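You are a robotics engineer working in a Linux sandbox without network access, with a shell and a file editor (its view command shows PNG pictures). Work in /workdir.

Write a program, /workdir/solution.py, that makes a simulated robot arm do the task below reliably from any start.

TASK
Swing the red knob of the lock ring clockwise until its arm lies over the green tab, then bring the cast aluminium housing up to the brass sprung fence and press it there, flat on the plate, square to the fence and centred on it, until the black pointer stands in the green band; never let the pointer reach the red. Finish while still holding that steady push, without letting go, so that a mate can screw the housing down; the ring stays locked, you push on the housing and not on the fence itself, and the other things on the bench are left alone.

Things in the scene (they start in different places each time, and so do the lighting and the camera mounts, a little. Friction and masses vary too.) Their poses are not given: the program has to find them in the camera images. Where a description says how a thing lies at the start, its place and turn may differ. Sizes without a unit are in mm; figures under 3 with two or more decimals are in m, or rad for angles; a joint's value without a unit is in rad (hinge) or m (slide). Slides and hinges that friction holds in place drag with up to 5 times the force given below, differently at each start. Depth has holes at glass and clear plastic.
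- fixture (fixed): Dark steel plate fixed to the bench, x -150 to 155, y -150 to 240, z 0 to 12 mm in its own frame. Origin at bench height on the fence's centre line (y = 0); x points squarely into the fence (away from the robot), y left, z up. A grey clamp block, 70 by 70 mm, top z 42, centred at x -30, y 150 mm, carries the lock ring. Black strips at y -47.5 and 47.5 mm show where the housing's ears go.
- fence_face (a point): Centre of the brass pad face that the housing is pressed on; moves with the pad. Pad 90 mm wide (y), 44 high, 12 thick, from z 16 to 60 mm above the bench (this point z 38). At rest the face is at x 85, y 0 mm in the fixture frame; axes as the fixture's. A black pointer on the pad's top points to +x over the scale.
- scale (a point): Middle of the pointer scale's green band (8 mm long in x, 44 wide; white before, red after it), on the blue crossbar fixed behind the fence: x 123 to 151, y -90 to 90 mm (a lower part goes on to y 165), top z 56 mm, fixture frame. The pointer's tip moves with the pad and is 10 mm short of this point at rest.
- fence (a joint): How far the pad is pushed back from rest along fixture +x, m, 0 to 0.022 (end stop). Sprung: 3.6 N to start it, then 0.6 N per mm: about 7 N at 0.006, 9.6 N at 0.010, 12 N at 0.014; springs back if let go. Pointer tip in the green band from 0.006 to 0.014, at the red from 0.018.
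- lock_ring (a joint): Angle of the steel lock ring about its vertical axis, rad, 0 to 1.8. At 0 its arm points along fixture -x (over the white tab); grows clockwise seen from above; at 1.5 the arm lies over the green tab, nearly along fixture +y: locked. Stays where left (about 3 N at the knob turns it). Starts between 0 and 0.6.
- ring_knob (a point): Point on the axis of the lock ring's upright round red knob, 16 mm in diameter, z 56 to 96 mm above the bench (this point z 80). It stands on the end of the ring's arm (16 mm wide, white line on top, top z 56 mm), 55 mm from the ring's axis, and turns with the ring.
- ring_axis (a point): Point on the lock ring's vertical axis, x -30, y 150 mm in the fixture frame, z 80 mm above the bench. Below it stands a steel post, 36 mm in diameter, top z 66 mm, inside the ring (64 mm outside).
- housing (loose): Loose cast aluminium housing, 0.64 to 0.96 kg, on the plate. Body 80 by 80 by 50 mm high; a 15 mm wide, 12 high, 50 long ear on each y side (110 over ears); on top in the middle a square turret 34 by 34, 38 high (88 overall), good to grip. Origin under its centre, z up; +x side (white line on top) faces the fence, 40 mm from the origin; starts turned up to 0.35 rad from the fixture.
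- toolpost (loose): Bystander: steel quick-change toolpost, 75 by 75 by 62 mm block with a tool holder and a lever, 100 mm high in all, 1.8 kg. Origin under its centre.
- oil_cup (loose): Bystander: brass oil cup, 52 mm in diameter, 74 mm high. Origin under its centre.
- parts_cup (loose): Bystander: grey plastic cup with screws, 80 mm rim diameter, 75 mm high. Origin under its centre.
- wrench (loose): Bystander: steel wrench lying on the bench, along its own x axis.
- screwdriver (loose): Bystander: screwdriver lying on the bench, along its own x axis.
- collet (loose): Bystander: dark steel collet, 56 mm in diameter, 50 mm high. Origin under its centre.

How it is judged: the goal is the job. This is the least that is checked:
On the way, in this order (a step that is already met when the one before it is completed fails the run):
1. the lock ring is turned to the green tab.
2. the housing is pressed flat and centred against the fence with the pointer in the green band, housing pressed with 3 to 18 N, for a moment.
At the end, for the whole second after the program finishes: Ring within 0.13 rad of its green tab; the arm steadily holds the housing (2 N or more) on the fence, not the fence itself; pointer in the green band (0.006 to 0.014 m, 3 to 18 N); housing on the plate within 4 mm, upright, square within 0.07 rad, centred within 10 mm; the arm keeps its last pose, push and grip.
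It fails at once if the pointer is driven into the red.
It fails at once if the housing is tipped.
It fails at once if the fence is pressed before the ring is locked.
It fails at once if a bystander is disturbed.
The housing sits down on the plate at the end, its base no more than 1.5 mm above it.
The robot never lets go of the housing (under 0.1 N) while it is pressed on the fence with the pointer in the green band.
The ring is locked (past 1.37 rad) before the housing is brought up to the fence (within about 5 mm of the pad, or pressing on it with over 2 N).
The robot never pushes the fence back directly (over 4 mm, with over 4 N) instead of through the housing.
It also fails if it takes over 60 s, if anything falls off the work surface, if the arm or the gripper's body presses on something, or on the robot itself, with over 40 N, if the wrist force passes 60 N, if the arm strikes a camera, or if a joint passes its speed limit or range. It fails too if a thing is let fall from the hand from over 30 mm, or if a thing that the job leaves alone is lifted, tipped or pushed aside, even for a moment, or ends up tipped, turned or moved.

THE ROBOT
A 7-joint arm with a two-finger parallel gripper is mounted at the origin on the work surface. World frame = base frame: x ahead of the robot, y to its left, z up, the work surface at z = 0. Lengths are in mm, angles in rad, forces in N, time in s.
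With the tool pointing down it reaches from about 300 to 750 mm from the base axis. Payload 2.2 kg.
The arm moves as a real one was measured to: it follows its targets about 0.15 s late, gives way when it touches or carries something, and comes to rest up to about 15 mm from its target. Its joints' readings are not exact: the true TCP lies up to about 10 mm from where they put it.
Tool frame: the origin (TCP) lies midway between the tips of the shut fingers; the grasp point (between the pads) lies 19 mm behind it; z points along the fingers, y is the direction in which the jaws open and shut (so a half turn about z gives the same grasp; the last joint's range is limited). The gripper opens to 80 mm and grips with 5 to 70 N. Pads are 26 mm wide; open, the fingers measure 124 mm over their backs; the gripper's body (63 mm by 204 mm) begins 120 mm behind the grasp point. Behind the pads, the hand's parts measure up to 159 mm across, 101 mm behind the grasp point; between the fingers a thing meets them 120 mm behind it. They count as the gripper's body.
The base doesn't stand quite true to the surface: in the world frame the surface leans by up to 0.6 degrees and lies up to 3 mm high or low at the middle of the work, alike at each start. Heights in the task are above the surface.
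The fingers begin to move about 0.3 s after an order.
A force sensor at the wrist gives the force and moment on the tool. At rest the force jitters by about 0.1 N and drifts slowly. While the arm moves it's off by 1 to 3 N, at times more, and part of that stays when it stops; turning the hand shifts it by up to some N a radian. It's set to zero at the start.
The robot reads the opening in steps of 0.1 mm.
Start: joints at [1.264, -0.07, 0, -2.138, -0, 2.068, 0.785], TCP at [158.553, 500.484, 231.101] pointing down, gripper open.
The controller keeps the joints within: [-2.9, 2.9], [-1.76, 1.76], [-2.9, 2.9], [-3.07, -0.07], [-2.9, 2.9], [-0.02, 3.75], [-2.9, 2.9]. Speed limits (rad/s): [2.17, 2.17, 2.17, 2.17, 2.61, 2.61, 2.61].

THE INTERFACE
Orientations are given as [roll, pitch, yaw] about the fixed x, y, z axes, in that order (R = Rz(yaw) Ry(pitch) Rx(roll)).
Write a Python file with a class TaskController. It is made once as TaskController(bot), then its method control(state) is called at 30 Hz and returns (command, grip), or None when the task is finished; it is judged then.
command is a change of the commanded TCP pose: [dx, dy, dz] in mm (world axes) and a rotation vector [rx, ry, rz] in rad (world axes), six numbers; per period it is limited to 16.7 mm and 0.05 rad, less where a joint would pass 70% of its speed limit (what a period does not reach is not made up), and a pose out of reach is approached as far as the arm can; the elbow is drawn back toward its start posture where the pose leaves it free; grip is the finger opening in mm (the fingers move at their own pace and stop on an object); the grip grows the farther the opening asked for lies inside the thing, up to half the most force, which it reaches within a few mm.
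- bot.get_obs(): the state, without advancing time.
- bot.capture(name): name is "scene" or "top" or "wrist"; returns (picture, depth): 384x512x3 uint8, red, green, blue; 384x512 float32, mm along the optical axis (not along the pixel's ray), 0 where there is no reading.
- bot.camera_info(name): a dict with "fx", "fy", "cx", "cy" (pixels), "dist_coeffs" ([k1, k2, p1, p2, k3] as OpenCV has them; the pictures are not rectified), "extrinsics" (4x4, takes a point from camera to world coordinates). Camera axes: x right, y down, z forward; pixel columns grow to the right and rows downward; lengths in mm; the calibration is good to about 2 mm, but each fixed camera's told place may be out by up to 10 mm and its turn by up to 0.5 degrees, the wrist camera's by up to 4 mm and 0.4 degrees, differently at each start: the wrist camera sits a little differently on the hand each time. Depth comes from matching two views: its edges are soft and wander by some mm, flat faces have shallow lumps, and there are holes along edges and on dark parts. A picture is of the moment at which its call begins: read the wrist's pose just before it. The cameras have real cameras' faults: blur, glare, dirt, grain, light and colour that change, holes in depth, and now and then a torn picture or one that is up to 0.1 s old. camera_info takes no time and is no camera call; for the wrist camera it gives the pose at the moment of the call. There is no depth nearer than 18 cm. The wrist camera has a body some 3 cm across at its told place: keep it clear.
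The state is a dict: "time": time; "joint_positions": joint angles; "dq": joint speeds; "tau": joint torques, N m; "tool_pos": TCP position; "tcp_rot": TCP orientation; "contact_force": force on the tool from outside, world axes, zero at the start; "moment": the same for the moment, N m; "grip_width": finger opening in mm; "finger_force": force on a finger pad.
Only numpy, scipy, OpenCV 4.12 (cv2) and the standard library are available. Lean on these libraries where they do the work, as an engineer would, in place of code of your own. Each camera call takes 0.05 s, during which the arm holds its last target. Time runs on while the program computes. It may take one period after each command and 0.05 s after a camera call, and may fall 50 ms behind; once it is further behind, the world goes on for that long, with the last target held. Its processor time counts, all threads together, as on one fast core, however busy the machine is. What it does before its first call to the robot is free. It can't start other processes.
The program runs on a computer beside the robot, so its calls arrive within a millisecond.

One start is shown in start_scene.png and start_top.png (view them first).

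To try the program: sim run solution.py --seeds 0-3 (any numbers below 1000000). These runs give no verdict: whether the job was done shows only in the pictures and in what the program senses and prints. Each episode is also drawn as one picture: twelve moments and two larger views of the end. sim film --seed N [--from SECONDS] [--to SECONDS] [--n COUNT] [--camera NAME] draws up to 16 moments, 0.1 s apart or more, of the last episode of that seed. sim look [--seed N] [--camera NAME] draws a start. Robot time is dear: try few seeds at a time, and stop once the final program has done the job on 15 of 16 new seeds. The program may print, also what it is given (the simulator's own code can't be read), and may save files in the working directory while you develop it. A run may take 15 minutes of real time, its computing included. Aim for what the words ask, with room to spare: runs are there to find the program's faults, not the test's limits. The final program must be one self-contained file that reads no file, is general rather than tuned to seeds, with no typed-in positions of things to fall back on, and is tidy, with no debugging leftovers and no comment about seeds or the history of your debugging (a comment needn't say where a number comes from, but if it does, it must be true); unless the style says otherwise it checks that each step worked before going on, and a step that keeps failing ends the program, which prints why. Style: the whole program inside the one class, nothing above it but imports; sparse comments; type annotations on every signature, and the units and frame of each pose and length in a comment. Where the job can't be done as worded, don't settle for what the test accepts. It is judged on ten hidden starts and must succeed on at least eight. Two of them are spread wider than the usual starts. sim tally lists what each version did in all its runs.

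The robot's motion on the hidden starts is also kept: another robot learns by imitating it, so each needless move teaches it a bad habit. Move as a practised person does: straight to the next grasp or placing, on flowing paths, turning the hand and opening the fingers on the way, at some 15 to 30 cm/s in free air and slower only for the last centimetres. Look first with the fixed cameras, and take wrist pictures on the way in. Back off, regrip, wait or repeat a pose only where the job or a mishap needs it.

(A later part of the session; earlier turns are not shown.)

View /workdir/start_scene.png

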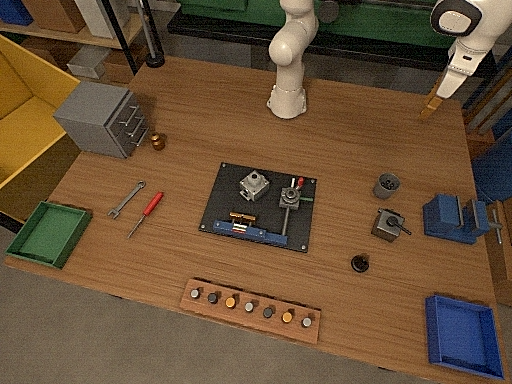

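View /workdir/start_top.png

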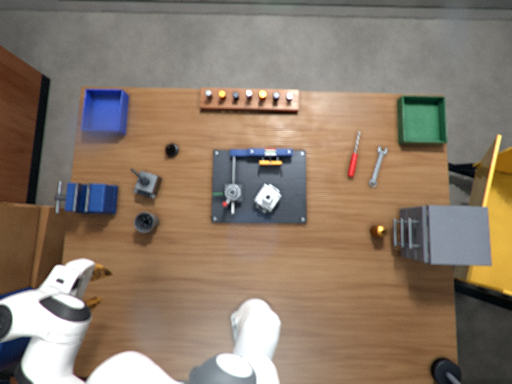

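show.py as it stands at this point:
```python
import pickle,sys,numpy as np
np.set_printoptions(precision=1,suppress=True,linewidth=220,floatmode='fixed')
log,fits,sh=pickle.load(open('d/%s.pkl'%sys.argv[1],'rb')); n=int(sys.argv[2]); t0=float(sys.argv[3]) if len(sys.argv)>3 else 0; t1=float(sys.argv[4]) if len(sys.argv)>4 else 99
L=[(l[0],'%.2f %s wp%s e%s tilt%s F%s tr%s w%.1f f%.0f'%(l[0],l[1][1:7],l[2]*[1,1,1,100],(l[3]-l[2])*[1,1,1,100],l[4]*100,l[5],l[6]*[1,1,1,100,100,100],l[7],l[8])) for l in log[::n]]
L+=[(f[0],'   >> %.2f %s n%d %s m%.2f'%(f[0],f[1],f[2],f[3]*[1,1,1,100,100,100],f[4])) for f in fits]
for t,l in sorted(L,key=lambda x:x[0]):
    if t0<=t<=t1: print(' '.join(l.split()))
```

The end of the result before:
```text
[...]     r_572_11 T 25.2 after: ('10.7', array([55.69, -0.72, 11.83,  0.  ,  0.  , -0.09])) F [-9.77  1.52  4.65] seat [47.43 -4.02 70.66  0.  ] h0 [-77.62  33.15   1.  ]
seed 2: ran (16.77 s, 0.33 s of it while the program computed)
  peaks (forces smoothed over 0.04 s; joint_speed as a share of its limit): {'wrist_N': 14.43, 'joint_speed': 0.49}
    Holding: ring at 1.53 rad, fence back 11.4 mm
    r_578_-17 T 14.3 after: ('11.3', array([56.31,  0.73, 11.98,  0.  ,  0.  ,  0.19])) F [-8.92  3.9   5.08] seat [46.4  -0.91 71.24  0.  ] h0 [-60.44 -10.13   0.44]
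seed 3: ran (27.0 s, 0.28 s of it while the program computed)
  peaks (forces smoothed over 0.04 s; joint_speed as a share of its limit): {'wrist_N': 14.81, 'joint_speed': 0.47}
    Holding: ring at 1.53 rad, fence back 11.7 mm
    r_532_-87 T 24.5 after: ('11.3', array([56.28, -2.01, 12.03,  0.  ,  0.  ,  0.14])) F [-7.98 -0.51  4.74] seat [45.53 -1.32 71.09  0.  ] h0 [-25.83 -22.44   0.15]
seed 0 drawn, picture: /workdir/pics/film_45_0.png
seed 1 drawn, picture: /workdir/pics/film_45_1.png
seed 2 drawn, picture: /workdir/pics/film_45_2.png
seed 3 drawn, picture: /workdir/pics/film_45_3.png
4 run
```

```bash
cd /workdir; python3 show.py r_572_11 6 2.5 19 | grep -v ' fix '
```

```bash
cd /workdir; python3 show.py r_532_-87 6 3 25 | grep -v ' fix '
```

```text
2.64 grasp wp[-83.8 166.7 119.1 129.4] e[-13.9 15.6 12.4 -2.1] tilt[-1.3 -0.1] F[0.6 0.8 0.7] tr[ 1.2 0.8 -0.3 0.1 -0.2 0.2] w44.0 f0
>> 2.81 ring n514 [-30.0 150.0 0.0 0.0 0.0 -34.4] m0.70
2.89 grasp wp[-82.7 165.9 95.9 127.8] e[-5.9 -1.3 18.2 0.7] tilt[-1.2 -0.3] F[ 0.2 -0.5 0.4] tr[ 1.7 1.6 -1.1 0.3 -0.3 0.2] w44.0 f0
3.09 grasp wp[-81.9 168.1 79.6 123.6] e[-4.2 -0.2 17.0 4.6] tilt[-1.4 -0.2] F[ 0.1 0.4 -0.4] tr[ 1.9 2.5 -1.6 0.4 -0.5 0.1] w44.0 f0
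>> 3.12 ring n658 [-30.0 150.0 0.0 0.0 0.0 -34.0] m0.74
3.34 grasp wp[-81.9 168.3 73.0 123.1] e[-2.0 0.6 2.0 3.2] tilt[-1.3 -0.5] F[0.0 0.0 0.0] tr[ 2.6 2.2 -0.3 0.7 -0.8 -0.4] w44.0 f0
3.54 grasp wp[-81.9 168.3 73.0 123.1] e[ 0.7 -1.1 -0.5 2.0] tilt[-0.7 -0.4] F[ 0.1 -0.2 0.4] tr[ 2.5 2.8 1.7 1.2 -1.4 -1.3] w42.8 f0
3.74 grasp wp[-81.9 168.3 73.0 123.1] e[ 1.4 0.2 -0.4 1.0] tilt[-0.4 -0.2] F[0.7 0.0 0.8] tr[ 1.5 3.0 2.4 1.5 -1.6 -2.0] w24.9 f0
3.94 swing wp[-81.6 169.0 73.0 121.7] e[ 4.2 -1.4 0.1 1.6] tilt[0.6 0.0] F[ 3.4 -0.2 -0.6] tr[ 1.0 2.5 2.5 1.5 -1.4 -2.2] w12.7 f35
4.14 swing wp[-79.4 174.3 73.0 111.4] e[ 1.9 -6.6 0.1 10.2] tilt[0.6 0.1] F[ 3.5 -1.6 0.9] tr[ 1.9 2.5 2.7 1.4 -1.0 -2.4] w12.7 f35
4.34 swing wp[-74.0 183.0 73.0 92.6] e[ -1.6 -10.7 0.3 19.9] tilt[1.1 0.2] F[ 4.7 -3.7 -3.6] tr[ 3.6 3.5 1.4 1.2 -0.5 -2.3] w12.7 f35
4.54 swing wp[-64.9 192.5 73.0 68.8] e[ -5.2 -10.7 0.3 26.1] tilt[1.5 0.2] F[ 0.4 -4.3 0.1] tr[ 4.3 3.7 1.1 0.9 0.1 -2.0] w12.7 f35
4.74 swing wp[-53.6 199.7 73.0 44.3] e[-7.7 -8.0 0.4 27.7] tilt[1.8 0.6] F[-2.2 -4.0 0.2] tr[ 4.4 3.2 1.0 0.6 0.7 -1.7] w12.7 f35
4.94 swing wp[-42.9 203.5 73.0 23.6] e[-7.4 -4.3 0.3 24.5] tilt[1.5 0.6] F[-4.6 -2.7 1.0] tr[ 3.9 2.5 1.1 0.2 1.2 -1.5] w12.7 f35
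5.14 swing wp[-35.8 204.7 73.0 10.5] e[-3.9 -1.4 0.2 17.0] tilt[1.2 0.3] F[-4.9 -1.4 1.5] tr[ 2.9 1.9 1.3 -0.1 1.7 -1.3] w12.7 f35
5.34 swing wp[-33.9 204.9 73.0 7.1] e[ 1.2 -0.2 0.0 6.9] tilt[ 1.0 -0.1] F[-4.5 -0.5 1.1] tr[ 1.0 1.3 1.5 -0.3 2.3 -1.2] w12.7 f35
5.54 swing wp[-33.9 204.9 73.0 7.1] e[ 2.8 0.0 -0.0 2.5] tilt[ 0.7 -0.2] F[-1.8 -0.2 0.5] tr[-1.4 0.6 1.6 -0.2 2.8 -0.8] w12.7 f35
5.74 swing wp[-33.9 204.9 73.0 7.1] e[ 2.6 0.0 -0.1 2.2] tilt[ 0.5 -0.0] F[ 0.3 0.1 -0.5] tr[-3.4 0.1 1.6 -0.2 3.2 -0.8] w12.7 f35
5.94 swing wp[-33.9 204.9 73.0 7.1] e[ 2.4 0.0 -0.2 1.8] tilt[0.4 0.2] F[ 3.2 -0.2 -1.5] tr[-5.1 -0.4 1.2 -0.4 3.5 -1.5] w12.7 f35
6.14 swing wp[-33.9 204.9 73.0 7.1] e[ 2.0 0.0 -0.2 1.0] tilt[0.2 0.4] F[ 6.0 -0.6 -1.6] tr[-6.6 -0.9 0.7 -0.6 3.6 -2.1] w12.7 f35
>> 6.24 ring n352 [ -30.0 150.0 0.0 0.0 0.0 -172.9] m0.53
6.39 swing wp[-37.3 204.5 73.0 13.2] e[ 2.6 -2.8 -0.1 -5.5] tilt[-0.5 0.3] F[ 7.0 -1.7 -0.8] tr[-7.2 -1.5 0.4 -0.8 3.4 -2.3] w12.7 f35
6.59 swing wp[-44.1 203.2 73.0 26.0] e[ 7.9 -2.7 -0.2 -15.1] tilt[-0.7 -0.5] F[ 6.2 -3.6 2.6] tr[-8.0 -3.0 0.8 -0.8 3.0 -2.1] w12.7 f35
6.79 swing wp[-46.3 202.5 73.0 30.0] e[ 4.1 -3.7 -0.1 -9.0] tilt[-1.5 -0.4] F[ 7.4 -2.0 -0.5] tr[-9.1 -4.7 1.3 -0.4 2.2 -1.8] w12.7 f35
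6.99 swing wp[-46.3 202.5 73.0 30.0] e[-1.1 -5.4 -0.0 -3.5] tilt[-1.9 -0.5] F[ 9.0 -1.3 -1.2] tr[-7.4 -5.0 1.0 0.1 1.1 -1.6] w12.7 f35
7.19 swing wp[-46.3 202.5 73.0 30.0] e[-1.5 -5.6 -0.0 -2.4] tilt[-1.7 -0.7] F[ 7.5 -0.7 -0.1] tr[-4.7 -4.5 0.9 0.7 -0.1 -1.0] w12.7 f35
7.39 swing wp[-46.3 202.5 73.0 30.0] e[-1.3 -5.6 0.0 -1.6] tilt[-1.1 -0.4] F[ 5.6 -0.6 0.5] tr[-2.3 -3.9 1.0 1.3 -0.9 -0.1] w12.7 f35
7.59 swing wp[-46.3 202.5 73.0 30.0] e[-1.1 -5.5 0.1 -0.8] tilt[-0.7 -0.2] F[ 3.3 -0.7 1.1] tr[-0.2 -3.3 1.3 1.6 -1.5 0.5] w12.7 f35
7.79 swing wp[-46.3 202.5 73.0 30.0] e[-0.9 -5.5 0.1 -0.4] tilt[-0.5 -0.1] F[ 0.6 -1.4 2.2] tr[ 1.7 -2.6 1.9 1.8 -1.8 0.8] w12.7 f35
7.99 releas wp[-46.3 202.5 73.0 30.0] e[-0.6 -5.4 0.2 -0.2] tilt[-0.4 0.0] F[-1.8 -1.8 2.7] tr[ 3.1 -2.1 2.6 1.9 -2.1 1.0] w12.7 f35
>> 7.99 ring n360 [ -30.0 150.0 0.0 0.0 0.0 -149.3] m0.56
8.24 releas wp[-46.3 202.5 73.0 30.0] e[-0.1 -5.0 0.1 -0.3] tilt[-0.2 0.2] F[-1.3 -1.5 1.8] tr[ 2.6 -2.7 3.3 1.8 -2.2 1.1] w12.7 f35
8.44 grasp wp[-46.3 202.5 74.2 30.0] e[ 0.5 -4.4 -1.1 -0.2] tilt[0.3 0.4] F[-0.5 -0.3 0.7] tr[ 2.2 -2.0 3.4 1.6 -2.2 1.3] w19.0 f0
8.64 grasp wp[-46.3 202.5 89.9 30.0] e[ 0.9 0.2 -15.5 0.5] tilt[0.7 0.6] F[-0.7 0.1 0.2] tr[ 1.4 -0.7 4.1 1.1 -1.8 1.1] w37.9 f0
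8.84 grasp wp[-46.3 202.2 113.7 30.1] e[ 7.0 2.6 -24.0 0.5] tilt[3.0 1.2] F[ 0.0 -1.0 0.4] tr[ 0.1 -1.2 5.1 0.6 -1.0 0.6] w49.9 f0
9.04 grasp wp[-49.1 185.4 129.0 36.7] e[ 8.5 18.3 -11.4 -6.0] tilt[2.8 1.3] F[ 0.1 -0.0 0.9] tr[-1.3 -2.2 4.5 -0.0 -0.1 0.5] w61.6 f0
9.24 grasp wp[-55.3 147.7 130.0 51.6] e[ 10.1 37.4 3.0 -16.1] tilt[1.7 0.7] F[0.4 1.2 2.4] tr[-1.5 -3.3 2.6 -0.3 0.2 0.4] w62.0 f0
9.44 grasp wp[-63.0 100.4 130.0 70.1] e[ 11.9 38.8 -1.6 -21.6] tilt[0.3 0.2] F[-0.4 0.4 1.5] tr[-1.4 -2.9 1.6 -0.2 0.2 0.3] w62.0 f0
9.64 grasp wp[-70.0 58.1 128.9 86.8] e[ 10.2 32.2 -2.1 -20.8] tilt[-0.4 0.2] F[-0.5 -0.8 0.4] tr[-1.3 -2.1 1.3 -0.2 0.1 0.2] w62.0 f0
>> 9.68 ring n452 [ -30.0 150.0 0.0 0.0 0.0 -124.6] m0.66
>> 9.68 hou n3570 [-75.0 30.6 12.0 0.0 0.0 100.9] m0.71
9.89 grasp wp[-74.7 31.3 113.4 99.8] e[ 4.6 16.5 13.7 -15.3] tilt[-0.6 0.3] F[ 0.8 -0.5 1.7] tr[-1.3 -0.9 0.8 -0.2 0.0 0.1] w62.0 f0
>> 10.03 ring n561 [ -30.0 150.0 0.0 0.0 0.0 -120.8] m0.74
>> 10.03 hou n4211 [-74.7 30.9 12.0 0.0 0.0 100.6] m0.71
10.14 grasp wp[-74.8 30.7 89.1 100.6] e[-6.6 1.7 22.2 -4.0] tilt[-1.6 0.3] F[ 0.3 -1.7 1.2] tr[-0.2 0.3 -0.5 -0.2 -0.3 0.1] w62.0 f0
>> 10.31 ring n322 [ -30.0 150.0 0.0 0.0 0.0 -121.9] m0.73
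>> 10.31 hou n4661 [-74.9 30.9 12.0 0.0 0.0 100.8] m0.70
10.39 grasp wp[-74.7 30.9 72.0 100.7] e[-4.5 3.6 12.8 -2.0] tilt[-1.4 -0.5] F[ 0.3 -0.2 0.6] tr[ 1.4 0.6 -1.3 0.0 -0.6 -0.1] w62.0 f0
10.59 grasp wp[-74.9 30.9 70.0 100.8] e[-2.5 1.7 0.6 -1.9] tilt[-1.3 -0.8] F[0.5 0.3 0.3] tr[ 3.0 0.3 0.5 0.5 -1.1 0.0] w62.0 f0
10.79 grasp wp[-74.9 30.9 70.0 100.8] e[-0.5 -0.7 0.1 -1.5] tilt[-0.4 -0.3] F[0.2 0.2 1.2] tr[ 3.9 0.9 2.0 1.0 -1.5 0.6] w55.8 f0
10.99 grasp wp[-74.9 30.9 70.0 100.8] e[ 1.2 -0.1 0.5 -0.8] tilt[ 0.1 -0.2] F[ 1.5 -0.8 -0.4] tr[ 3.7 1.1 2.3 1.2 -1.6 1.1] w36.4 f1
11.19 releas wp[-74.9 30.9 70.0 100.8] e[ 1.4 -0.0 0.4 -0.6] tilt[ 0.2 -0.1] F[-0.9 0.3 2.6] tr[ 3.3 1.1 2.8 1.2 -1.5 1.4] w32.0 f35
11.39 releas wp[-74.9 30.9 70.0 100.8] e[ 1.4 -0.0 0.5 -0.4] tilt[0.2 0.0] F[-0.4 -0.1 1.6] tr[ 3.2 1.1 3.3 1.2 -1.4 1.7] w33.3 f11
11.59 grasp wp[-74.9 30.9 80.1 100.8] e[ 1.5 0.7 -9.6 0.0] tilt[0.2 0.1] F[0.0 0.2 0.8] tr[ 2.2 0.6 3.4 1.1 -1.2 1.7] w51.0 f0
11.79 grasp wp[-74.9 30.9 103.7 100.8] e[ 6.0 0.0 -24.5 -0.1] tilt[1.9 0.0] F[0.7 0.3 0.2] tr[ 0.8 0.1 4.6 0.8 -0.7 1.4] w56.4 f0
11.99 grasp wp[-73.7 38.8 124.7 97.8] e[ 6.9 -6.4 -18.5 3.0] tilt[2.6 0.7] F[ 0.8 -1.0 1.0] tr[-1.1 -0.3 4.7 0.4 -0.0 1.1] w44.5 f0
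12.19 grasp wp[-69.0 69.8 130.0 85.9] e[ -0.1 -26.5 -0.1 13.3] tilt[2.2 1.4] F[-0.8 -0.4 2.8] tr[-1.9 0.1 3.0 0.0 0.4 0.7] w44.0 f0
12.39 grasp wp[-62.1 115.0 130.0 68.5] e[ -4.0 -35.2 3.2 20.0] tilt[1.8 1.6] F[ 0.9 -1.2 1.3] tr[-1.6 0.4 1.5 -0.1 0.4 0.5] w44.0 f0
12.59 grasp wp[-55.2 160.6 130.0 51.0] e[ -8.0 -31.9 1.9 21.3] tilt[1.4 1.5] F[0.7 1.0 1.1] tr[-1.0 0.2 0.9 -0.2 0.4 0.3] w44.0 f0
>> 12.69 ring n379 [ -30.0 150.0 0.0 0.0 0.0 -124.6] m0.75
12.84 grasp wp[-48.8 197.5 119.9 35.3] e[ -6.9 -17.8 11.9 17.0] tilt[1.7 1.3] F[0.3 1.9 1.9] tr[-0.4 -0.5 0.4 -0.3 0.3 0.2] w44.0 f0
13.04 grasp wp[-47.6 202.1 102.3 32.7] e[-7.5 -2.8 19.9 7.2] tilt[0.2 1.0] F[-0.5 1.3 2.6] tr[ 0.8 -1.4 -1.0 -0.4 0.4 0.2] w44.0 f0
>> 13.04 ring n479 [ -30.0 150.0 0.0 0.0 0.0 -124.2] m0.71
13.29 grasp wp[-47.8 202.1 80.7 32.9] e[-7.3 -0.8 17.2 2.3] tilt[-1.7 0.5] F[0.1 0.6 1.4] tr[ 2.5 -1.7 -1.4 -0.4 -0.1 0.3] w44.0 f0
>> 13.32 ring n619 [ -30.0 150.0 0.0 0.0 0.0 -122.3] m0.74
13.54 grasp wp[-48.5 201.8 73.0 34.3] e[-3.1 -1.5 3.6 0.8] tilt[-1.5 0.5] F[-0.5 0.2 0.8] tr[ 3.7 -1.0 -0.3 -0.4 -0.7 0.3] w44.0 f0
13.74 grasp wp[-48.7 201.7 73.0 34.7] e[-0.4 -0.3 0.7 1.1] tilt[-0.7 0.4] F[0.5 0.0 0.4] tr[ 4.5 -0.4 1.2 -0.5 -1.4 -0.2] w42.8 f0
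13.94 grasp wp[-48.7 201.7 73.0 34.7] e[0.6 0.8 1.0 0.9] tilt[-0.3 0.2] F[0.1 0.5 0.1] tr[ 4.4 -0.9 1.1 -0.6 -1.8 -1.0] w24.9 f0
14.14 swing wp[-47.7 202.1 73.0 32.7] e[ 0.8 -3.2 1.1 2.4] tilt[ 0.0 -0.4] F[ 0.9 -1.9 -0.0] tr[ 3.8 -0.9 0.7 -0.4 -1.8 -1.4] w12.7 f35
14.34 swing wp[-40.9 203.9 73.0 20.0] e[-5.9 -5.1 1.0 12.8] tilt[ 0.0 -0.5] F[ 0.0 -0.7 1.0] tr[ 4.3 -0.8 0.9 -0.1 -1.7 -1.6] w12.7 f35
14.54 swing wp[-34.5 204.8 73.0 8.3] e[-8.4 -4.7 1.1 14.3] tilt[ 0.6 -0.5] F[ 0.2 0.3 -2.3] tr[ 6.3 0.5 0.1 0.2 -1.4 -1.6] w12.7 f35
14.74 swing wp[-33.9 204.9 73.0 7.1] e[-0.5 -2.8 1.0 4.5] tilt[ 1.2 -0.5] F[-4.3 -0.2 2.6] tr[ 7.1 1.0 0.4 0.5 -0.6 -1.5] w12.7 f35
>> 14.84 ring n372 [ -30.0 150.0 0.0 0.0 0.0 -175.6] m0.56
14.99 swing wp[-37.3 204.5 73.0 13.4] e[ 4.5 -3.7 0.9 -5.0] tilt[ 1.2 -0.3] F[-5.2 0.3 1.7] tr[ 5.8 0.8 0.9 0.4 0.3 -0.9] w12.7 f35
15.19 swing wp[-44.7 203.0 73.0 27.0] e[ 11.6 -2.6 0.8 -15.5] tilt[ 1.1 -0.4] F[-3.2 -2.0 -0.8] tr[ 2.9 -0.3 1.1 0.3 1.0 -0.6] w12.7 f35
15.39 swing wp[-47.7 202.1 73.0 32.7] e[13.1 -2.1 0.5 -9.9] tilt[ 1.0 -0.4] F[-0.8 -1.4 5.3] tr[-2.9 -2.4 1.7 0.2 1.7 -0.4] w12.7 f35
15.59 swing wp[-47.7 202.1 73.0 32.7] e[ 6.0 -3.4 0.7 -2.8] tilt[ 0.5 -0.5] F[ 4.5 -0.5 -1.5] tr[-7.1 -4.5 1.8 0.4 2.2 -0.4] w12.7 f35
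15.79 swing wp[-47.7 202.1 73.0 32.7] e[ 4.2 -3.9 0.6 -1.1] tilt[ 0.3 -0.3] F[ 6.0 0.6 -0.0] tr[-9.1 -5.9 1.6 0.6 2.6 -0.6] w12.7 f35
>> 15.93 ring n328 [ -30.0 150.0 0.0 0.0 0.0 -141.5] m0.28
>> 15.97 ring n337 [ -30.0 150.0 0.0 0.0 0.0 -127.0] m0.72
16.09 swing wp[-45.4 202.8 73.0 28.4] e[-0.1 -5.2 0.8 3.7] tilt[ 0.0 -0.2] F[ 6.7 0.9 -0.6] tr[-9.5 -6.6 1.5 0.7 2.7 -0.6] w12.7 f35
16.29 swing wp[-38.6 204.3 73.0 15.6] e[-6.7 -6.5 0.8 14.4] tilt[-0.0 0.3] F[6.0 2.0 0.9] tr[-8.0 -5.8 1.5 0.8 2.6 -0.8] w12.7 f35
16.49 swing wp[-35.3 204.7 73.0 9.7] e[-9.5 -6.6 1.1 10.2] tilt[-0.4 0.3] F[ 3.1 0.4 -2.5] tr[-3.9 -3.6 0.8 0.7 2.3 -0.9] w12.7 f35
16.69 swing wp[-35.3 204.7 73.0 9.7] e[-5.4 -5.5 1.0 3.8] tilt[-0.7 0.2] F[-0.8 -0.9 1.0] tr[ 0.9 -1.2 0.6 0.7 1.8 -1.1] w12.7 f35
16.89 swing wp[-35.3 204.7 73.0 9.7] e[-3.0 -4.9 1.1 1.8] tilt[-0.6 0.2] F[-3.4 -0.9 0.4] tr[ 3.7 -0.1 0.9 0.7 1.3 -1.3] w12.7 f35
17.09 swing wp[-35.3 204.7 73.0 9.7] e[-1.7 -4.6 1.1 0.9] tilt[-0.5 0.2] F[-5.2 -1.3 0.9] tr[ 5.6 0.5 1.2 0.7 0.8 -1.7] w12.7 f35
>> 17.26 ring n336 [ -30.0 150.0 0.0 0.0 0.0 -141.0] m0.77
17.34 releas wp[-35.3 204.7 73.0 9.7] e[-0.9 -4.6 1.0 0.2] tilt[-0.5 0.2] F[-5.7 -1.4 0.5] tr[ 5.9 0.5 1.3 0.6 0.5 -1.8] w12.7 f35
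17.54 releas wp[-35.3 204.7 73.0 9.7] e[-1.5 -4.7 0.9 0.1] tilt[-0.6 0.2] F[-5.1 -1.5 0.9] tr[ 4.6 -0.2 1.5 0.6 0.1 -1.8] w12.7 f35
17.74 grasp wp[-35.3 204.7 75.6 9.7] e[-1.2 -3.9 -1.4 0.2] tilt[-0.5 0.2] F[-0.1 0.8 0.3] tr[ 4.2 1.0 1.2 0.5 -0.2 -1.9] w22.1 f0
17.94 grasp wp[-35.3 204.7 93.7 9.7] e[ 1.5 0.8 -17.1 0.4] tilt[0.1 0.3] F[ 0.2 0.7 -0.3] tr[ 3.6 1.6 1.7 0.4 -0.4 -1.8] w39.3 f0
18.14 grasp wp[-35.6 203.4 117.3 10.4] e[ 10.3 3.0 -25.4 -0.4] tilt[2.1 0.5] F[ 0.5 0.4 -0.5] tr[ 1.2 0.5 3.3 0.2 0.0 -1.5] w53.2 f0
18.34 grasp wp[-40.3 182.7 129.8 21.2] e[ 12.3 20.9 -9.3 -11.4] tilt[1.9 0.2] F[0.6 1.4 1.0] tr[-1.1 -0.9 3.2 -0.1 0.5 -1.1] w61.9 f0
18.54 grasp wp[-49.5 142.6 130.0 42.3] e[ 15.0 37.6 4.0 -23.7] tilt[ 1.0 -0.4] F[-0.8 1.4 2.5] tr[-1.6 -2.1 1.5 -0.1 0.5 -0.8] w62.0 f0
18.74 grasp wp[-60.3 95.1 130.0 67.2] e[ 13.0 36.4 -2.4 -29.2] tilt[-1.0 -0.9] F[-0.8 -0.1 0.8] tr[-1.5 -1.9 0.9 -0.0 0.4 -0.5] w62.0 f0
18.94 grasp wp[-69.5 54.4 128.2 88.5] e[ 10.3 28.4 -0.2 -26.5] tilt[-1.6 -0.9] F[ 0.3 -0.4 0.4] tr[-1.3 -1.2 0.8 0.0 0.2 -0.4] w62.0 f0
>> 18.94 ring n498 [ -30.0 150.0 0.0 0.0 0.0 -145.6] m0.73
>> 18.94 hou n3683 [-77.6 33.3 12.0 0.0 0.0 100.6] m0.72
```

```text
>> 3.00 ring n519 [-30.0 150.0 0.0 0.0 0.0 -46.4] m0.67
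3.08 grasp wp[-79.4 174.1 93.9 111.6] e[-5.9 -1.5 18.6 -0.1] tilt[-0.8 -0.5] F[-0.9 -0.6 -0.4] tr[ 2.1 1.5 -1.5 0.2 -0.3 0.5] w44.0 f0
3.28 grasp wp[-79.2 174.5 78.4 110.8] e[-3.9 -0.4 16.1 0.7] tilt[-1.1 -0.7] F[ 0.7 -0.1 -0.0] tr[ 2.4 2.0 -1.8 0.4 -0.4 0.5] w44.0 f0
>> 3.28 ring n652 [-30.0 150.0 0.0 0.0 0.0 -44.2] m0.76
3.53 grasp wp[-79.6 173.7 73.0 112.5] e[-1.4 0.5 2.0 -1.3] tilt[-1.1 -1.1] F[0.0 0.0 0.0] tr[ 2.8 1.6 -0.4 0.8 -0.8 0.7] w44.0 f0
3.73 grasp wp[-79.7 173.6 73.0 112.8] e[ 0.9 -1.3 -0.4 -0.4] tilt[-0.6 -0.7] F[ 0.1 -0.7 0.8] tr[ 2.7 2.2 1.4 1.4 -1.3 0.9] w40.6 f0
3.93 grasp wp[-79.7 173.5 73.0 112.9] e[ 1.4 -0.0 -0.3 -0.1] tilt[-0.4 -0.4] F[ 0.2 -0.1 0.8] tr[ 1.6 2.8 1.9 1.7 -1.6 0.8] w21.7 f0
4.13 swing wp[-79.1 174.8 73.0 110.4] e[ 1.1 -1.0 -0.5 2.3] tilt[ 0.0 -0.1] F[ 1.1 0.4 -0.1] tr[ 1.2 2.3 2.1 1.9 -1.7 0.8] w12.7 f35
4.33 swing wp[-75.6 180.7 73.0 97.9] e[-2.4 -6.8 -0.4 13.9] tilt[0.0 0.2] F[ 0.8 -1.7 -1.4] tr[ 1.6 2.6 2.0 1.9 -1.6 0.5] w12.7 f35
4.53 swing wp[-68.5 189.3 73.0 77.5] e[ -7.7 -12.0 -0.3 24.7] tilt[0.6 0.5] F[ 1.7 -5.1 -4.5] tr[ 3.5 4.4 1.0 1.7 -1.4 0.4] w12.7 f35
4.73 swing wp[-58.0 197.4 73.0 53.3] e[-10.5 -9.7 -0.3 29.3] tilt[1.3 1.0] F[-3.0 -7.3 0.4] tr[ 5.2 5.1 0.6 1.2 -0.8 0.3] w12.7 f35
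4.93 swing wp[-46.6 202.4 73.0 30.6] e[-10.0 -5.3 -0.3 28.0] tilt[1.9 1.4] F[-7.3 -7.5 1.7] tr[ 5.7 4.6 0.8 0.6 -0.0 0.2] w12.7 f35
5.13 swing wp[-37.7 204.5 73.0 14.1] e[-6.1 -1.7 -0.4 21.7] tilt[2.0 1.1] F[-8.4 -6.1 2.3] tr[5.3 3.1 1.3 0.0 0.9 0.2] w12.7 f35
5.33 swing wp[-33.9 204.9 73.0 7.2] e[-0.8 -0.5 -0.5 11.4] tilt[1.4 0.4] F[-8.8 -3.5 2.6] tr[ 3.9 1.8 1.8 -0.3 1.8 0.2] w12.7 f35
5.53 swing wp[-33.9 204.9 73.0 7.1] e[ 2.5 -0.3 -0.6 3.7] tilt[0.8 0.1] F[-7.0 -2.2 1.2] tr[ 1.5 1.0 2.3 -0.4 2.4 0.4] w12.7 f35
5.73 swing wp[-33.9 204.9 73.0 7.1] e[ 2.3 -0.4 -0.7 2.7] tilt[0.6 0.1] F[-4.3 -1.8 0.1] tr[-0.4 0.3 2.5 -0.4 2.9 0.5] w12.7 f35
5.93 swing wp[-33.9 204.9 73.0 7.1] e[ 2.1 -0.4 -0.7 2.3] tilt[0.4 0.2] F[-0.8 -1.3 -1.7] tr[-2.0 -0.2 2.1 -0.5 3.2 -0.2] w12.7 f35
6.13 swing wp[-33.9 204.9 73.0 7.1] e[ 1.9 -0.4 -0.8 1.5] tilt[0.1 0.3] F[ 2.1 -1.5 -2.2] tr[-3.3 -0.7 1.5 -0.6 3.3 -1.0] w12.7 f35
6.33 swing wp[-33.9 204.9 73.0 7.1] e[ 1.7 -0.5 -0.9 0.8] tilt[-0.1 0.3] F[ 4.9 -1.6 -2.7] tr[-4.5 -1.3 0.8 -0.8 3.3 -1.6] w12.7 f35
6.53 swing wp[-33.9 204.9 73.0 7.1] e[ 1.4 -0.5 -1.0 0.3] tilt[-0.2 0.4] F[ 7.4 -1.5 -2.4] tr[-5.5 -1.9 0.1 -1.1 3.2 -1.9] w12.7 f35
>> 6.57 ring n290 [ -30.0 150.0 0.0 0.0 0.0 -176.8] m0.56
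6.78 swing wp[-39.8 204.1 73.0 18.0] e[ 5.9 -0.7 -0.9 -10.4] tilt[-0.6 -0.0] F[ 8.2 -2.0 0.8] tr[-6.3 -2.5 -0.2 -1.2 2.8 -1.9] w12.7 f35
6.98 swing wp[-46.8 202.4 73.0 31.1] e[ 9.6 0.6 -0.9 -16.7] tilt[-1.2 -0.7] F[ 7.9 -1.2 2.2] tr[-8.3 -3.5 0.3 -1.0 2.2 -1.6] w12.7 f35
7.18 swing wp[-48.3 201.9 73.0 33.8] e[ 1.2 -1.3 -0.7 -7.6] tilt[-1.9 -0.5] F[10.3 -0.1 -2.0] tr[-9.0 -4.4 0.1 -0.6 1.2 -1.4] w12.7 f35
7.38 swing wp[-48.3 201.9 73.0 33.8] e[-3.6 -3.2 -0.7 -3.0] tilt[-1.9 -0.9] F[ 9.8 1.1 -2.0] tr[-5.9 -4.1 -0.5 -0.1 -0.2 -1.3] w12.7 f35
7.58 swing wp[-48.3 201.9 73.0 33.8] e[-3.4 -3.2 -0.6 -2.3] tilt[-1.6 -1.0] F[6.6 1.1 0.2] tr[-2.7 -3.2 -0.6 0.6 -1.4 -0.8] w12.7 f35
7.78 swing wp[-48.3 201.9 73.0 33.8] e[-3.1 -3.1 -0.5 -1.4] tilt[-0.9 -0.7] F[3.2 0.7 1.5] tr[ 0.1 -2.1 -0.2 1.2 -2.2 -0.0] w12.7 f35
7.98 swing wp[-48.3 201.9 73.0 33.8] e[-2.8 -3.0 -0.5 -0.6] tilt[-0.5 -0.6] F[-0.6 0.1 2.7] tr[ 2.6 -0.9 0.5 1.6 -2.6 0.4] w12.7 f35
8.18 swing wp[-48.3 201.9 73.0 33.8] e[-2.5 -2.9 -0.4 -0.1] tilt[-0.3 -0.4] F[-4.4 -1.7 4.1] tr[ 4.8 0.2 1.5 2.0 -2.9 0.5] w12.7 f35
>> 8.35 ring n295 [ -30.0 150.0 0.0 0.0 0.0 -116.3] m0.71
8.43 releas wp[-48.3 201.9 73.0 33.8] e[-0.9 -2.3 -0.4 -0.3] tilt[0.2 0.3] F[-6.5 -2.8 2.2] tr[ 5.4 0.6 2.4 2.1 -2.9 0.6] w12.7 f35
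8.63 releas wp[-48.3 201.9 73.0 33.8] e[-1.0 -2.4 -0.7 -0.3] tilt[0.2 0.3] F[-3.7 -1.7 1.6] tr[ 4.0 -0.1 3.2 1.8 -2.7 0.8] w12.7 f35
8.83 grasp wp[-48.3 201.9 75.6 33.8] e[ 0.4 -1.7 -2.8 -0.2] tilt[0.7 0.4] F[-0.0 -0.5 0.7] tr[ 3.6 0.3 3.4 1.5 -2.4 1.0] w22.1 f0
9.03 grasp wp[-48.3 201.9 93.7 33.8] e[ 1.9 1.0 -18.3 0.2] tilt[1.3 0.7] F[ 0.3 -0.0 -0.7] tr[ 2.7 0.5 4.4 1.1 -1.7 0.9] w39.3 f0
9.23 grasp wp[-48.3 201.9 117.2 33.8] e[ 8.6 2.9 -23.3 0.2] tilt[3.2 1.3] F[ 0.5 -0.3 -0.4] tr[ 0.5 -0.3 5.1 0.6 -0.7 0.6] w43.8 f0
9.43 grasp wp[-49.0 201.6 129.8 35.3] e[ 6.7 3.5 -8.4 -1.3] tilt[2.4 1.5] F[-0.4 -0.6 1.3] tr[-1.7 -1.2 4.4 0.0 0.2 0.4] w44.0 f0
9.63 grasp wp[-51.8 200.5 128.1 40.7] e[ 3.3 3.4 4.9 -5.7] tilt[1.2 1.0] F[-0.3 -0.5 1.5] tr[-3.4 -3.0 0.9 -0.8 1.2 0.6] w44.0 f0
>> 9.63 ring n454 [ -30.0 150.0 0.0 0.0 0.0 -122.1] m0.74
9.88 grasp wp[-49.4 201.5 111.4 36.0] e[-5.0 -0.7 14.8 2.3] tilt[-0.5 0.1] F[ 0.4 -0.9 1.3] tr[-2.1 -3.0 -1.5 -0.9 1.2 0.4] w44.0 f0
>> 9.98 ring n501 [ -30.0 150.0 0.0 0.0 0.0 -120.4] m0.71
10.13 grasp wp[-49.4 201.4 88.0 36.1] e[-6.6 -2.5 17.9 1.7] tilt[-2.3 -0.5] F[-0.2 -0.5 0.4] tr[ 0.1 -1.8 -2.1 -0.6 0.4 -0.0] w44.0 f0
>> 10.27 ring n638 [ -30.0 150.0 0.0 0.0 0.0 -118.9] m0.75
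10.38 grasp wp[-50.0 201.2 73.8 37.2] e[-3.4 -1.3 7.5 0.6] tilt[-1.8 -0.6] F[-0.1 -0.1 -0.4] tr[ 1.4 -0.8 -1.4 -0.3 -0.2 -0.4] w44.0 f0
10.58 grasp wp[-50.4 201.1 73.0 38.0] e[-0.9 -0.7 -0.2 -0.1] tilt[-1.3 -0.5] F[ 0.5 0.0 -0.3] tr[ 2.5 -0.1 0.9 0.1 -1.1 -0.9] w44.0 f0
10.78 grasp wp[-50.5 201.1 73.0 38.1] e[ 1.4 0.0 0.2 -0.2] tilt[-0.5 -0.3] F[0.2 0.0 0.3] tr[ 2.2 0.1 2.0 0.3 -1.5 -1.1] w34.8 f0
10.98 grasp wp[-50.5 201.0 73.0 38.1] e[ 1.0 -0.3 -0.6 -0.3] tilt[-0.3 -0.3] F[ 1.6 -3.4 0.4] tr[ 1.3 0.1 2.3 0.6 -1.8 -1.1] w15.0 f2
11.18 swing wp[-46.6 202.4 73.0 30.6] e[-2.7 -2.1 -0.6 7.1] tilt[-0.0 -0.2] F[ 0.9 0.1 -0.3] tr[ 1.0 -0.0 2.4 0.7 -1.9 -1.1] w12.7 f35
11.38 swing wp[-38.4 204.4 73.0 15.3] e[-10.7 -4.0 -0.5 16.9] tilt[ 0.0 -0.2] F[ 0.0 -0.9 -0.8] tr[ 2.7 0.6 2.1 0.9 -1.8 -1.2] w12.7 f35
11.58 swing wp[-33.9 204.9 73.0 7.1] e[-10.7 -3.2 -0.4 12.3] tilt[ 0.3 -0.1] F[-2.8 -0.0 -2.2] tr[ 7.0 2.2 1.1 1.0 -1.6 -1.2] w12.7 f35
11.78 swing wp[-33.9 204.9 73.0 7.1] e[-2.0 -1.3 -0.5 3.2] tilt[ 0.9 -0.1] F[-8.1 -1.7 2.1] tr[ 9.2 2.6 1.6 1.1 -1.1 -1.1] w12.7 f35
>> 11.85 ring n274 [ -30.0 150.0 0.0 0.0 0.0 -143.4] m0.74
12.03 swing wp[-31.5 205.0 73.0 2.8] e[-1.4 -1.7 -0.6 5.6] tilt[ 0.9 -0.1] F[-8.3 -1.2 1.5] tr[ 9.0 2.5 2.0 1.2 -0.5 -1.0] w12.7 f35
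12.23 swing wp[-30.2 205.0 73.0 0.4] e[ 0.2 -1.7 -0.6 3.9] tilt[ 1.1 -0.1] F[-9.4 -1.4 1.6] tr[ 8.6 2.1 2.3 1.2 0.2 -1.1] w12.7 f35
12.43 swing wp[-30.2 205.0 73.0 0.4] e[ 3.3 -1.8 -0.7 1.2] tilt[ 1.3 -0.0] F[-9.4 -0.7 1.8] tr[ 6.5 1.8 2.8 1.2 1.1 -1.1] w12.7 f35
12.63 swing wp[-30.2 205.0 73.0 0.4] e[ 3.4 -1.8 -0.6 1.0] tilt[ 1.2 -0.0] F[-7.8 -0.1 0.3] tr[ 3.9 1.6 3.1 1.2 2.0 -1.2] w12.7 f35
12.83 swing wp[-30.2 205.0 73.0 0.4] e[ 3.2 -1.9 -0.7 0.7] tilt[0.9 0.0] F[-5.4 -0.2 -0.7] tr[ 1.5 1.6 2.9 1.2 2.7 -1.5] w12.7 f35
13.03 swing wp[-30.2 205.0 73.0 0.4] e[ 3.0 -1.9 -0.8 0.4] tilt[0.5 0.1] F[-2.3 -0.3 -1.6] tr[-0.7 1.5 2.4 1.2 3.2 -1.7] w12.7 f35
13.23 swing wp[-30.2 205.0 73.0 0.4] e[ 2.7 -1.9 -0.9 0.2] tilt[0.3 0.2] F[ 0.8 -0.6 -2.4] tr[-2.7 1.4 1.8 1.0 3.4 -1.9] w12.7 f35
13.43 releas wp[-30.2 205.0 73.0 0.4] e[ 2.5 -1.9 -0.9 0.1] tilt[0.2 0.2] F[ 4.1 -0.8 -2.5] tr[-4.0 1.3 1.0 0.9 3.6 -2.0] w12.7 f35
>> 13.43 ring n242 [ -30.0 150.0 0.0 0.0 0.0 -186.3] m0.60
13.68 releas wp[-30.2 205.0 73.0 0.4] e[ 2.2 -1.8 -0.7 0.2] tilt[-0.0 0.2] F[ 2.7 -0.7 -1.4] tr[-2.9 1.1 0.4 0.8 3.5 -2.1] w12.7 f35
13.88 grasp wp[-30.2 205.0 74.2 0.4] e[ 1.1 -1.6 -2.1 0.3] tilt[-0.5 0.1] F[ 0.2 -0.3 0.4] tr[-2.9 1.3 0.5 0.7 3.3 -2.2] w19.0 f0
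14.08 grasp wp[-30.2 205.0 89.9 0.4] e[ 0.3 0.9 -17.4 0.3] tilt[-0.7 0.2] F[-0.5 0.2 -0.1] tr[-2.8 1.4 2.2 0.6 2.7 -2.2] w37.9 f0
14.28 grasp wp[-30.2 205.0 113.7 0.4] e[ 4.3 1.9 -26.2 0.2] tilt[-0.4 0.3] F[ 0.9 0.3 -0.5] tr[-2.9 0.7 4.2 0.4 2.0 -1.8] w43.7 f0
14.48 grasp wp[-27.5 204.6 129.0 -4.6] e[ 1.6 2.4 -12.0 5.2] tilt[0.3 0.6] F[0.6 0.2 0.3] tr[-3.6 -0.0 4.2 0.2 1.6 -1.5] w44.0 f0
14.68 grasp wp[-17.6 203.2 129.7 -22.8] e[-9.6 2.9 3.4 18.2] tilt[0.8 0.8] F[-0.5 -0.1 1.3] tr[-2.8 -1.0 1.4 -0.1 1.6 -1.4] w44.0 f0
>> 14.75 ring n458 [ -30.0 150.0 0.0 0.0 0.0 -160.6] m0.73
14.93 grasp wp[-23.6 204.6 117.1 -11.6] e[ 3.4 -1.2 12.0 -10.0] tilt[0.4 0.7] F[ 0.4 -0.9 1.5] tr[-1.2 -1.1 -1.3 -0.5 1.9 -0.6] w44.0 f0
>> 15.10 ring n559 [ -30.0 150.0 0.0 0.0 0.0 -158.9] m0.67
15.18 grasp wp[-27.5 204.9 94.0 -4.5] e[-3.2 1.2 14.9 -7.9] tilt[-3.2 -0.4] F[0.5 0.8 0.9] tr[-0.9 -0.8 -1.9 -0.5 1.2 -0.1] w44.0 f0
15.38 grasp wp[-28.7 205.0 78.4 -2.3] e[-4.5 0.8 15.4 -4.9] tilt[-2.8 -0.4] F[1.0 0.4 0.8] tr[ 1.0 -0.9 -1.7 -0.3 0.1 0.0] w44.0 f0
>> 15.38 ring n654 [ -30.0 150.0 0.0 0.0 0.0 -158.0] m0.73
15.63 grasp wp[-29.4 205.0 73.0 -1.1] e[-2.8 0.4 1.6 -3.2] tilt[-1.7 -0.3] F[0.0 0.0 0.0] tr[ 2.8 -0.8 0.2 -0.1 -0.7 0.1] w44.0 f0
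15.83 grasp wp[-29.5 205.0 73.0 -0.9] e[ 0.7 0.8 0.1 -2.0] tilt[-0.7 -0.1] F[-0.5 -0.1 -0.0] tr[ 3.4 -1.2 1.8 0.0 -1.4 0.6] w40.6 f0
16.03 grasp wp[-29.5 205.0 73.0 -0.9] e[ 1.4 0.4 0.1 -1.2] tilt[-0.4 -0.1] F[-0.7 -0.2 -0.0] tr[ 2.5 -1.7 2.0 0.1 -1.8 1.1] w21.7 f0
16.23 swing wp[-30.7 205.0 73.0 1.3] e[ 2.4 -1.2 -0.3 -2.7] tilt[-0.2 -0.4] F[-0.5 -0.6 0.2] tr[ 1.7 -1.6 2.3 0.3 -2.0 1.4] w12.7 f35
16.43 swing wp[-33.7 204.9 73.0 6.8] e[ 5.3 -1.0 -0.3 -5.8] tilt[ 0.4 -0.2] F[0.7 0.1 0.6] tr[-0.0 -1.6 2.5 0.5 -1.9 1.7] w12.7 f35
16.63 swing wp[-33.9 204.9 73.0 7.1] e[ 2.7 -0.9 -0.2 -1.6] tilt[ 0.5 -0.2] F[ 2.7 0.2 -1.1] tr[-2.2 -1.6 2.4 0.5 -1.5 1.8] w12.7 f35
16.83 releas wp[-33.9 204.9 73.0 7.1] e[ 1.7 -1.1 -0.3 -0.3] tilt[ 0.4 -0.2] F[ 3.9 0.4 -1.0] tr[-2.9 -1.7 2.0 0.7 -1.2 1.4] w12.7 f35
>> 16.83 ring n282 [ -30.0 150.0 0.0 0.0 0.0 -150.1] m0.70
17.08 releas wp[-33.9 204.9 73.0 7.1] e[ 2.2 -1.5 -0.3 -0.3] tilt[ 0.5 -0.3] F[ 3.3 0.8 -0.8] tr[-1.8 -1.5 1.8 0.8 -0.9 1.2] w12.7 f35
17.28 grasp wp[-33.9 204.9 74.2 7.1] e[ 2.2 -1.6 -1.6 -0.0] tilt[ 0.5 -0.3] F[-0.5 -0.1 -0.5] tr[-1.8 -1.0 1.8 1.0 -0.5 1.2] w19.0 f0
17.48 grasp wp[-33.9 204.9 89.9 7.1] e[ 1.6 -1.2 -17.0 0.2] tilt[ 0.5 -0.3] F[-0.5 -0.0 -1.0] tr[-2.5 -0.1 3.2 1.1 -0.3 1.0] w37.9 f0
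17.68 grasp wp[-33.9 204.6 113.7 7.1] e[ 5.0 0.4 -25.3 0.3] tilt[2.0 0.1] F[ 0.4 -0.1 -0.1] tr[-3.0 -0.0 4.7 0.9 0.2 0.7] w49.9 f0
17.88 grasp wp[-33.3 186.6 129.0 7.6] e[ 3.2 17.2 -11.1 -0.4] tilt[2.1 0.0] F[-1.0 0.7 0.1] tr[-3.3 -0.5 4.3 0.6 0.6 0.5] w61.6 f0
18.08 grasp wp[-31.9 145.1 130.0 8.8] e[ 0.8 39.0 2.9 -1.8] tilt[ 1.5 -0.2] F[-1.4 1.7 1.1] tr[-2.7 -1.5 2.5 0.5 0.7 0.4] w62.0 f0
18.28 grasp wp[-30.0 90.2 130.0 10.4] e[ 1.7 44.4 1.0 -2.9] tilt[ 0.8 -0.5] F[0.5 0.8 0.2] tr[-2.0 -1.5 1.4 0.3 0.6 0.3] w62.0 f0
18.48 grasp wp[-28.2 35.2 130.0 12.1] e[-0.3 42.4 0.1 -3.3] tilt[ 0.5 -0.8] F[0.1 1.0 1.0] tr[-1.5 -1.1 0.9 0.3 0.4 0.3] w62.0 f0
>> 18.65 ring n536 [ -30.0 150.0 0.0 0.0 0.0 -151.6] m0.61
>> 18.65 hou n3633 [-25.9 -23.2 12.0 0.0 0.0 13.5] m0.70
18.73 grasp wp[-26.5 -13.2 124.0 13.4] e[-6.1 25.3 7.5 -2.6] tilt[ 0.7 -1.1] F[-0.1 -0.7 -0.5] tr[-0.9 -0.5 0.6 0.2 0.3 0.3] w62.0 f0
18.93 grasp wp[-26.0 -23.5 107.6 13.5] e[-7.8 8.6 19.5 -1.4] tilt[ 0.1 -1.1] F[-0.3 -0.6 1.3] tr[ 0.1 0.7 -0.4 0.3 0.3 0.3] w62.0 f0
>> 19.00 ring n453 [ -30.0 150.0 0.0 0.0 0.0 -152.8] m0.62
>> 19.00 hou n4219 [-25.7 -24.0 12.0 0.0 0.0 13.0] m0.72
19.18 grasp wp[-25.7 -23.8 83.7 13.1] e[-8.4 1.0 18.7 -0.3] tilt[-1.5 -0.4] F[-0.8 -1.0 0.3] tr[ 1.9 1.8 -1.1 0.4 -0.0 0.3] w62.0 f0
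>> 19.28 ring n445 [ -30.0 150.0 0.0 0.0 0.0 -152.6] m0.59
>> 19.28 hou n4695 [-25.8 -22.4 12.0 0.0 0.0 14.6] m0.73
19.43 grasp wp[-25.8 -23.1 70.4 13.9] e[-4.3 2.2 7.5 -1.2] tilt[-1.4 -0.5] F[-0.6 0.0 -0.3] tr[ 3.0 1.4 -0.4 0.5 -0.4 0.3] w62.0 f0
19.63 grasp wp[-25.8 -22.6 70.0 14.5] e[-2.7 -0.3 0.1 -1.0] tilt[-1.0 -0.5] F[-0.3 0.1 -0.0] tr[ 4.7 1.3 1.5 0.8 -1.1 0.6] w62.0 f0
19.83 grasp wp[-25.8 -22.5 70.0 14.6] e[-0.1 0.1 0.9 -0.3] tilt[-0.3 -0.2] F[-0.1 0.0 0.6] tr[ 5.4 1.5 2.1 1.1 -1.5 0.7] w49.5 f0
20.03 carry_ wp[-25.8 -22.4 70.2 14.6] e[ 0.4 -0.7 0.8 -0.3] tilt[-0.0 -0.0] F[-1.2 0.1 1.0] tr[ 5.2 1.6 1.6 1.2 -1.5 0.8] w32.0 f35
20.23 carry_ wp[-25.8 -22.4 76.5 14.6] e[ 0.5 -0.6 -5.4 -0.3] tilt[0.0 0.1] F[-1.0 -0.4 -2.0] tr[ 4.9 2.0 1.5 1.1 -1.5 0.9] w32.0 f35
20.43 carry_ wp[-21.4 -20.8 81.6 13.5] e[-2.6 -0.5 -8.8 1.1] tilt[0.4 0.2] F[-1.0 0.2 -7.3] tr[ 4.1 1.8 3.8 1.0 -1.4 0.9] w32.0 f35
20.63 carry_ wp[ -6.3 -15.4 80.1 10.0] e[-9.9 -4.8 1.5 5.0] tilt[2.1 0.0] F[-0.8 0.0 -6.3] tr[ 3.2 1.6 4.4 0.8 -0.6 0.5] w32.0 f35
20.83 carry_ wp[13.3 -8.2 78.2 5.3] e[-19.0 -4.5 8.0 7.3] tilt[2.1 0.2] F[-0.9 -0.1 -5.6] tr[3.3 1.4 2.1 0.6 0.1 0.1] w32.0 f35
21.03 carry_ wp[29.7 -2.3 76.6 1.5] e[-15.8 -2.9 4.3 6.6] tilt[1.8 0.3] F[-0.8 0.9 -6.6] tr[ 3.7 0.7 0.3 0.4 0.6 -0.1] w32.0 f35
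>> 21.17 hou n3436 [26.9 -0.7 17.9 0.0 0.0 5.3] m0.70
21.28 set_do wp[36.1 -0.6 75.6 0.0] e[-1.1 -0.4 -1.5 3.3] tilt[1.0 0.4] F[ 0.0 0.8 -6.7] tr[ 2.5 0.1 0.6 0.3 1.1 -0.3] w32.0 f35
21.48 set_do wp[36.2 -1.2 72.0 0.0] e[1.0 1.1 1.5 1.8] tilt[0.3 0.5] F[-0.1 0.8 -6.9] tr[-0.2 -0.7 1.7 0.0 1.4 -0.6] w32.0 f35
21.68 set_do wp[36.2 -1.3 68.4 0.0] e[-0.5 1.5 4.3 1.1] tilt[-0.2 0.6] F[-0.6 0.2 -6.0] tr[-0.6 -1.6 1.4 -0.3 1.3 -1.0] w32.0 f35
>> 21.82 hou n3481 [34.3 1.5 12.2 0.0 0.0 0.7] m0.70
21.93 push wp[37.0 -1.4 66.6 0.0] e[-2.4 1.0 4.5 0.5] tilt[-0.5 0.5] F[-0.3 0.9 -2.0] tr[ 0.2 -2.4 -0.0 -0.7 1.0 -1.3] w32.0 f35
22.13 push wp[40.1 -1.5 66.6 0.0] e[-5.6 1.1 4.3 0.3] tilt[-0.6 0.5] F[-2.0 1.4 5.6] tr[ 1.9 -3.0 -0.0 -0.9 0.6 -1.5] w32.0 f35
22.33 push wp[44.7 -1.5 66.6 0.0] e[-7.4 0.3 4.3 0.1] tilt[-0.4 0.2] F[-3.7 1.2 5.8] tr[ 4.6 -3.3 0.6 -1.1 0.2 -1.6] w32.0 f35
22.53 push wp[49.6 -1.5 66.6 0.0] e[-3.3 -0.5 4.3 0.1] tilt[ 0.4 -0.1] F[-3.2 -0.2 7.7] tr[ 5.6 -3.0 1.1 -1.1 0.2 -1.6] w32.0 f35
22.73 push wp[53.5 -1.5 66.6 0.0] e[-2.9 -0.4 4.3 0.1] tilt[ 0.8 -0.1] F[-9.4 0.5 7.4] tr[ 4.9 -2.6 2.3 -0.9 0.6 -1.6] w32.0 f35
22.93 push wp[55.4 -1.5 66.6 0.0] e[-0.5 -0.4 4.3 0.1] tilt[ 1.1 -0.1] F[-11.7 0.2 8.3] tr[ 4.5 -2.3 3.3 -0.9 1.3 -1.7] w32.0 f35
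23.13 push wp[55.5 -1.5 66.6 0.0] e[ 2.6 -0.4 4.4 0.1] tilt[ 1.4 -0.1] F[-13.1 0.3 8.2] tr[ 2.7 -2.1 4.4 -0.8 2.2 -1.8] w32.0 f35
23.33 push wp[55.5 -1.5 66.6 0.0] e[ 2.6 -0.4 4.4 0.1] tilt[ 1.3 -0.1] F[-11.8 -0.0 6.6] tr[ 0.7 -1.9 5.2 -0.8 3.1 -1.9] w32.0 f35
23.53 push wp[55.5 -1.5 66.6 0.0] e[ 2.5 -0.4 4.4 0.1] tilt[ 0.9 -0.1] F[-11.2 -0.0 5.8] tr[-1.2 -1.7 5.7 -0.8 3.9 -1.9] w32.0 f35
23.73 push wp[55.5 -1.5 66.6 0.0] e[ 2.5 -0.4 4.3 0.1] tilt[ 0.6 -0.1] F[-10.2 -0.1 5.3] tr[-3.0 -1.4 6.1 -0.7 4.3 -2.0] w32.0 f35
23.93 push wp[55.5 -1.5 66.6 0.0] e[ 2.4 -0.4 4.3 0.1] tilt[ 0.6 -0.1] F[-9.3 -0.4 4.7] tr[-4.7 -1.2 6.3 -0.7 4.8 -2.1] w32.0 f35
24.13 push wp[55.5 -1.5 66.6 0.0] e[ 2.4 -0.4 4.3 0.0] tilt[ 0.6 -0.1] F[-8.6 -0.4 4.2] tr[-6.4 -1.0 6.4 -0.6 5.2 -2.1] w32.0 f35
24.33 push wp[55.5 -1.5 66.6 0.0] e[ 2.1 -0.4 4.3 0.0] tilt[ 0.4 -0.1] F[-8.3 -0.3 4.3] tr[-7.9 -0.8 6.4 -0.6 5.5 -2.1] w32.0 f35
24.53 job wp[55.5 -1.5 66.6 0.0] e[ 1.7 -0.4 4.3 0.0] tilt[ 0.3 -0.1] F[-7.9 -0.4 4.7] tr[-9.0 -0.6 6.5 -0.5 5.7 -2.2] w32.0 f35
>> 24.53 pad n911 [11.7 0.0 0.0 0.0 0.0 0.0] m0.75
>> 24.53 hou n2055 [56.7 -1.6 12.0 0.0 0.0 0.4] m0.69
24.78 job wp[55.5 -1.5 66.6 0.0] e[ 1.6 -0.4 4.3 0.0] tilt[ 0.2 -0.1] F[-8.0 -0.5 4.7] tr[-9.0 -0.6 6.5 -0.5 5.7 -2.2] w32.0 f35
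24.98 job wp[55.5 -1.5 66.6 0.0] e[ 1.6 -0.4 4.3 -0.0] tilt[ 0.2 -0.1] F[-8.0 -0.6 4.5] tr[-9.0 -0.6 6.5 -0.5 5.7 -2.2] w32.0 f35
```

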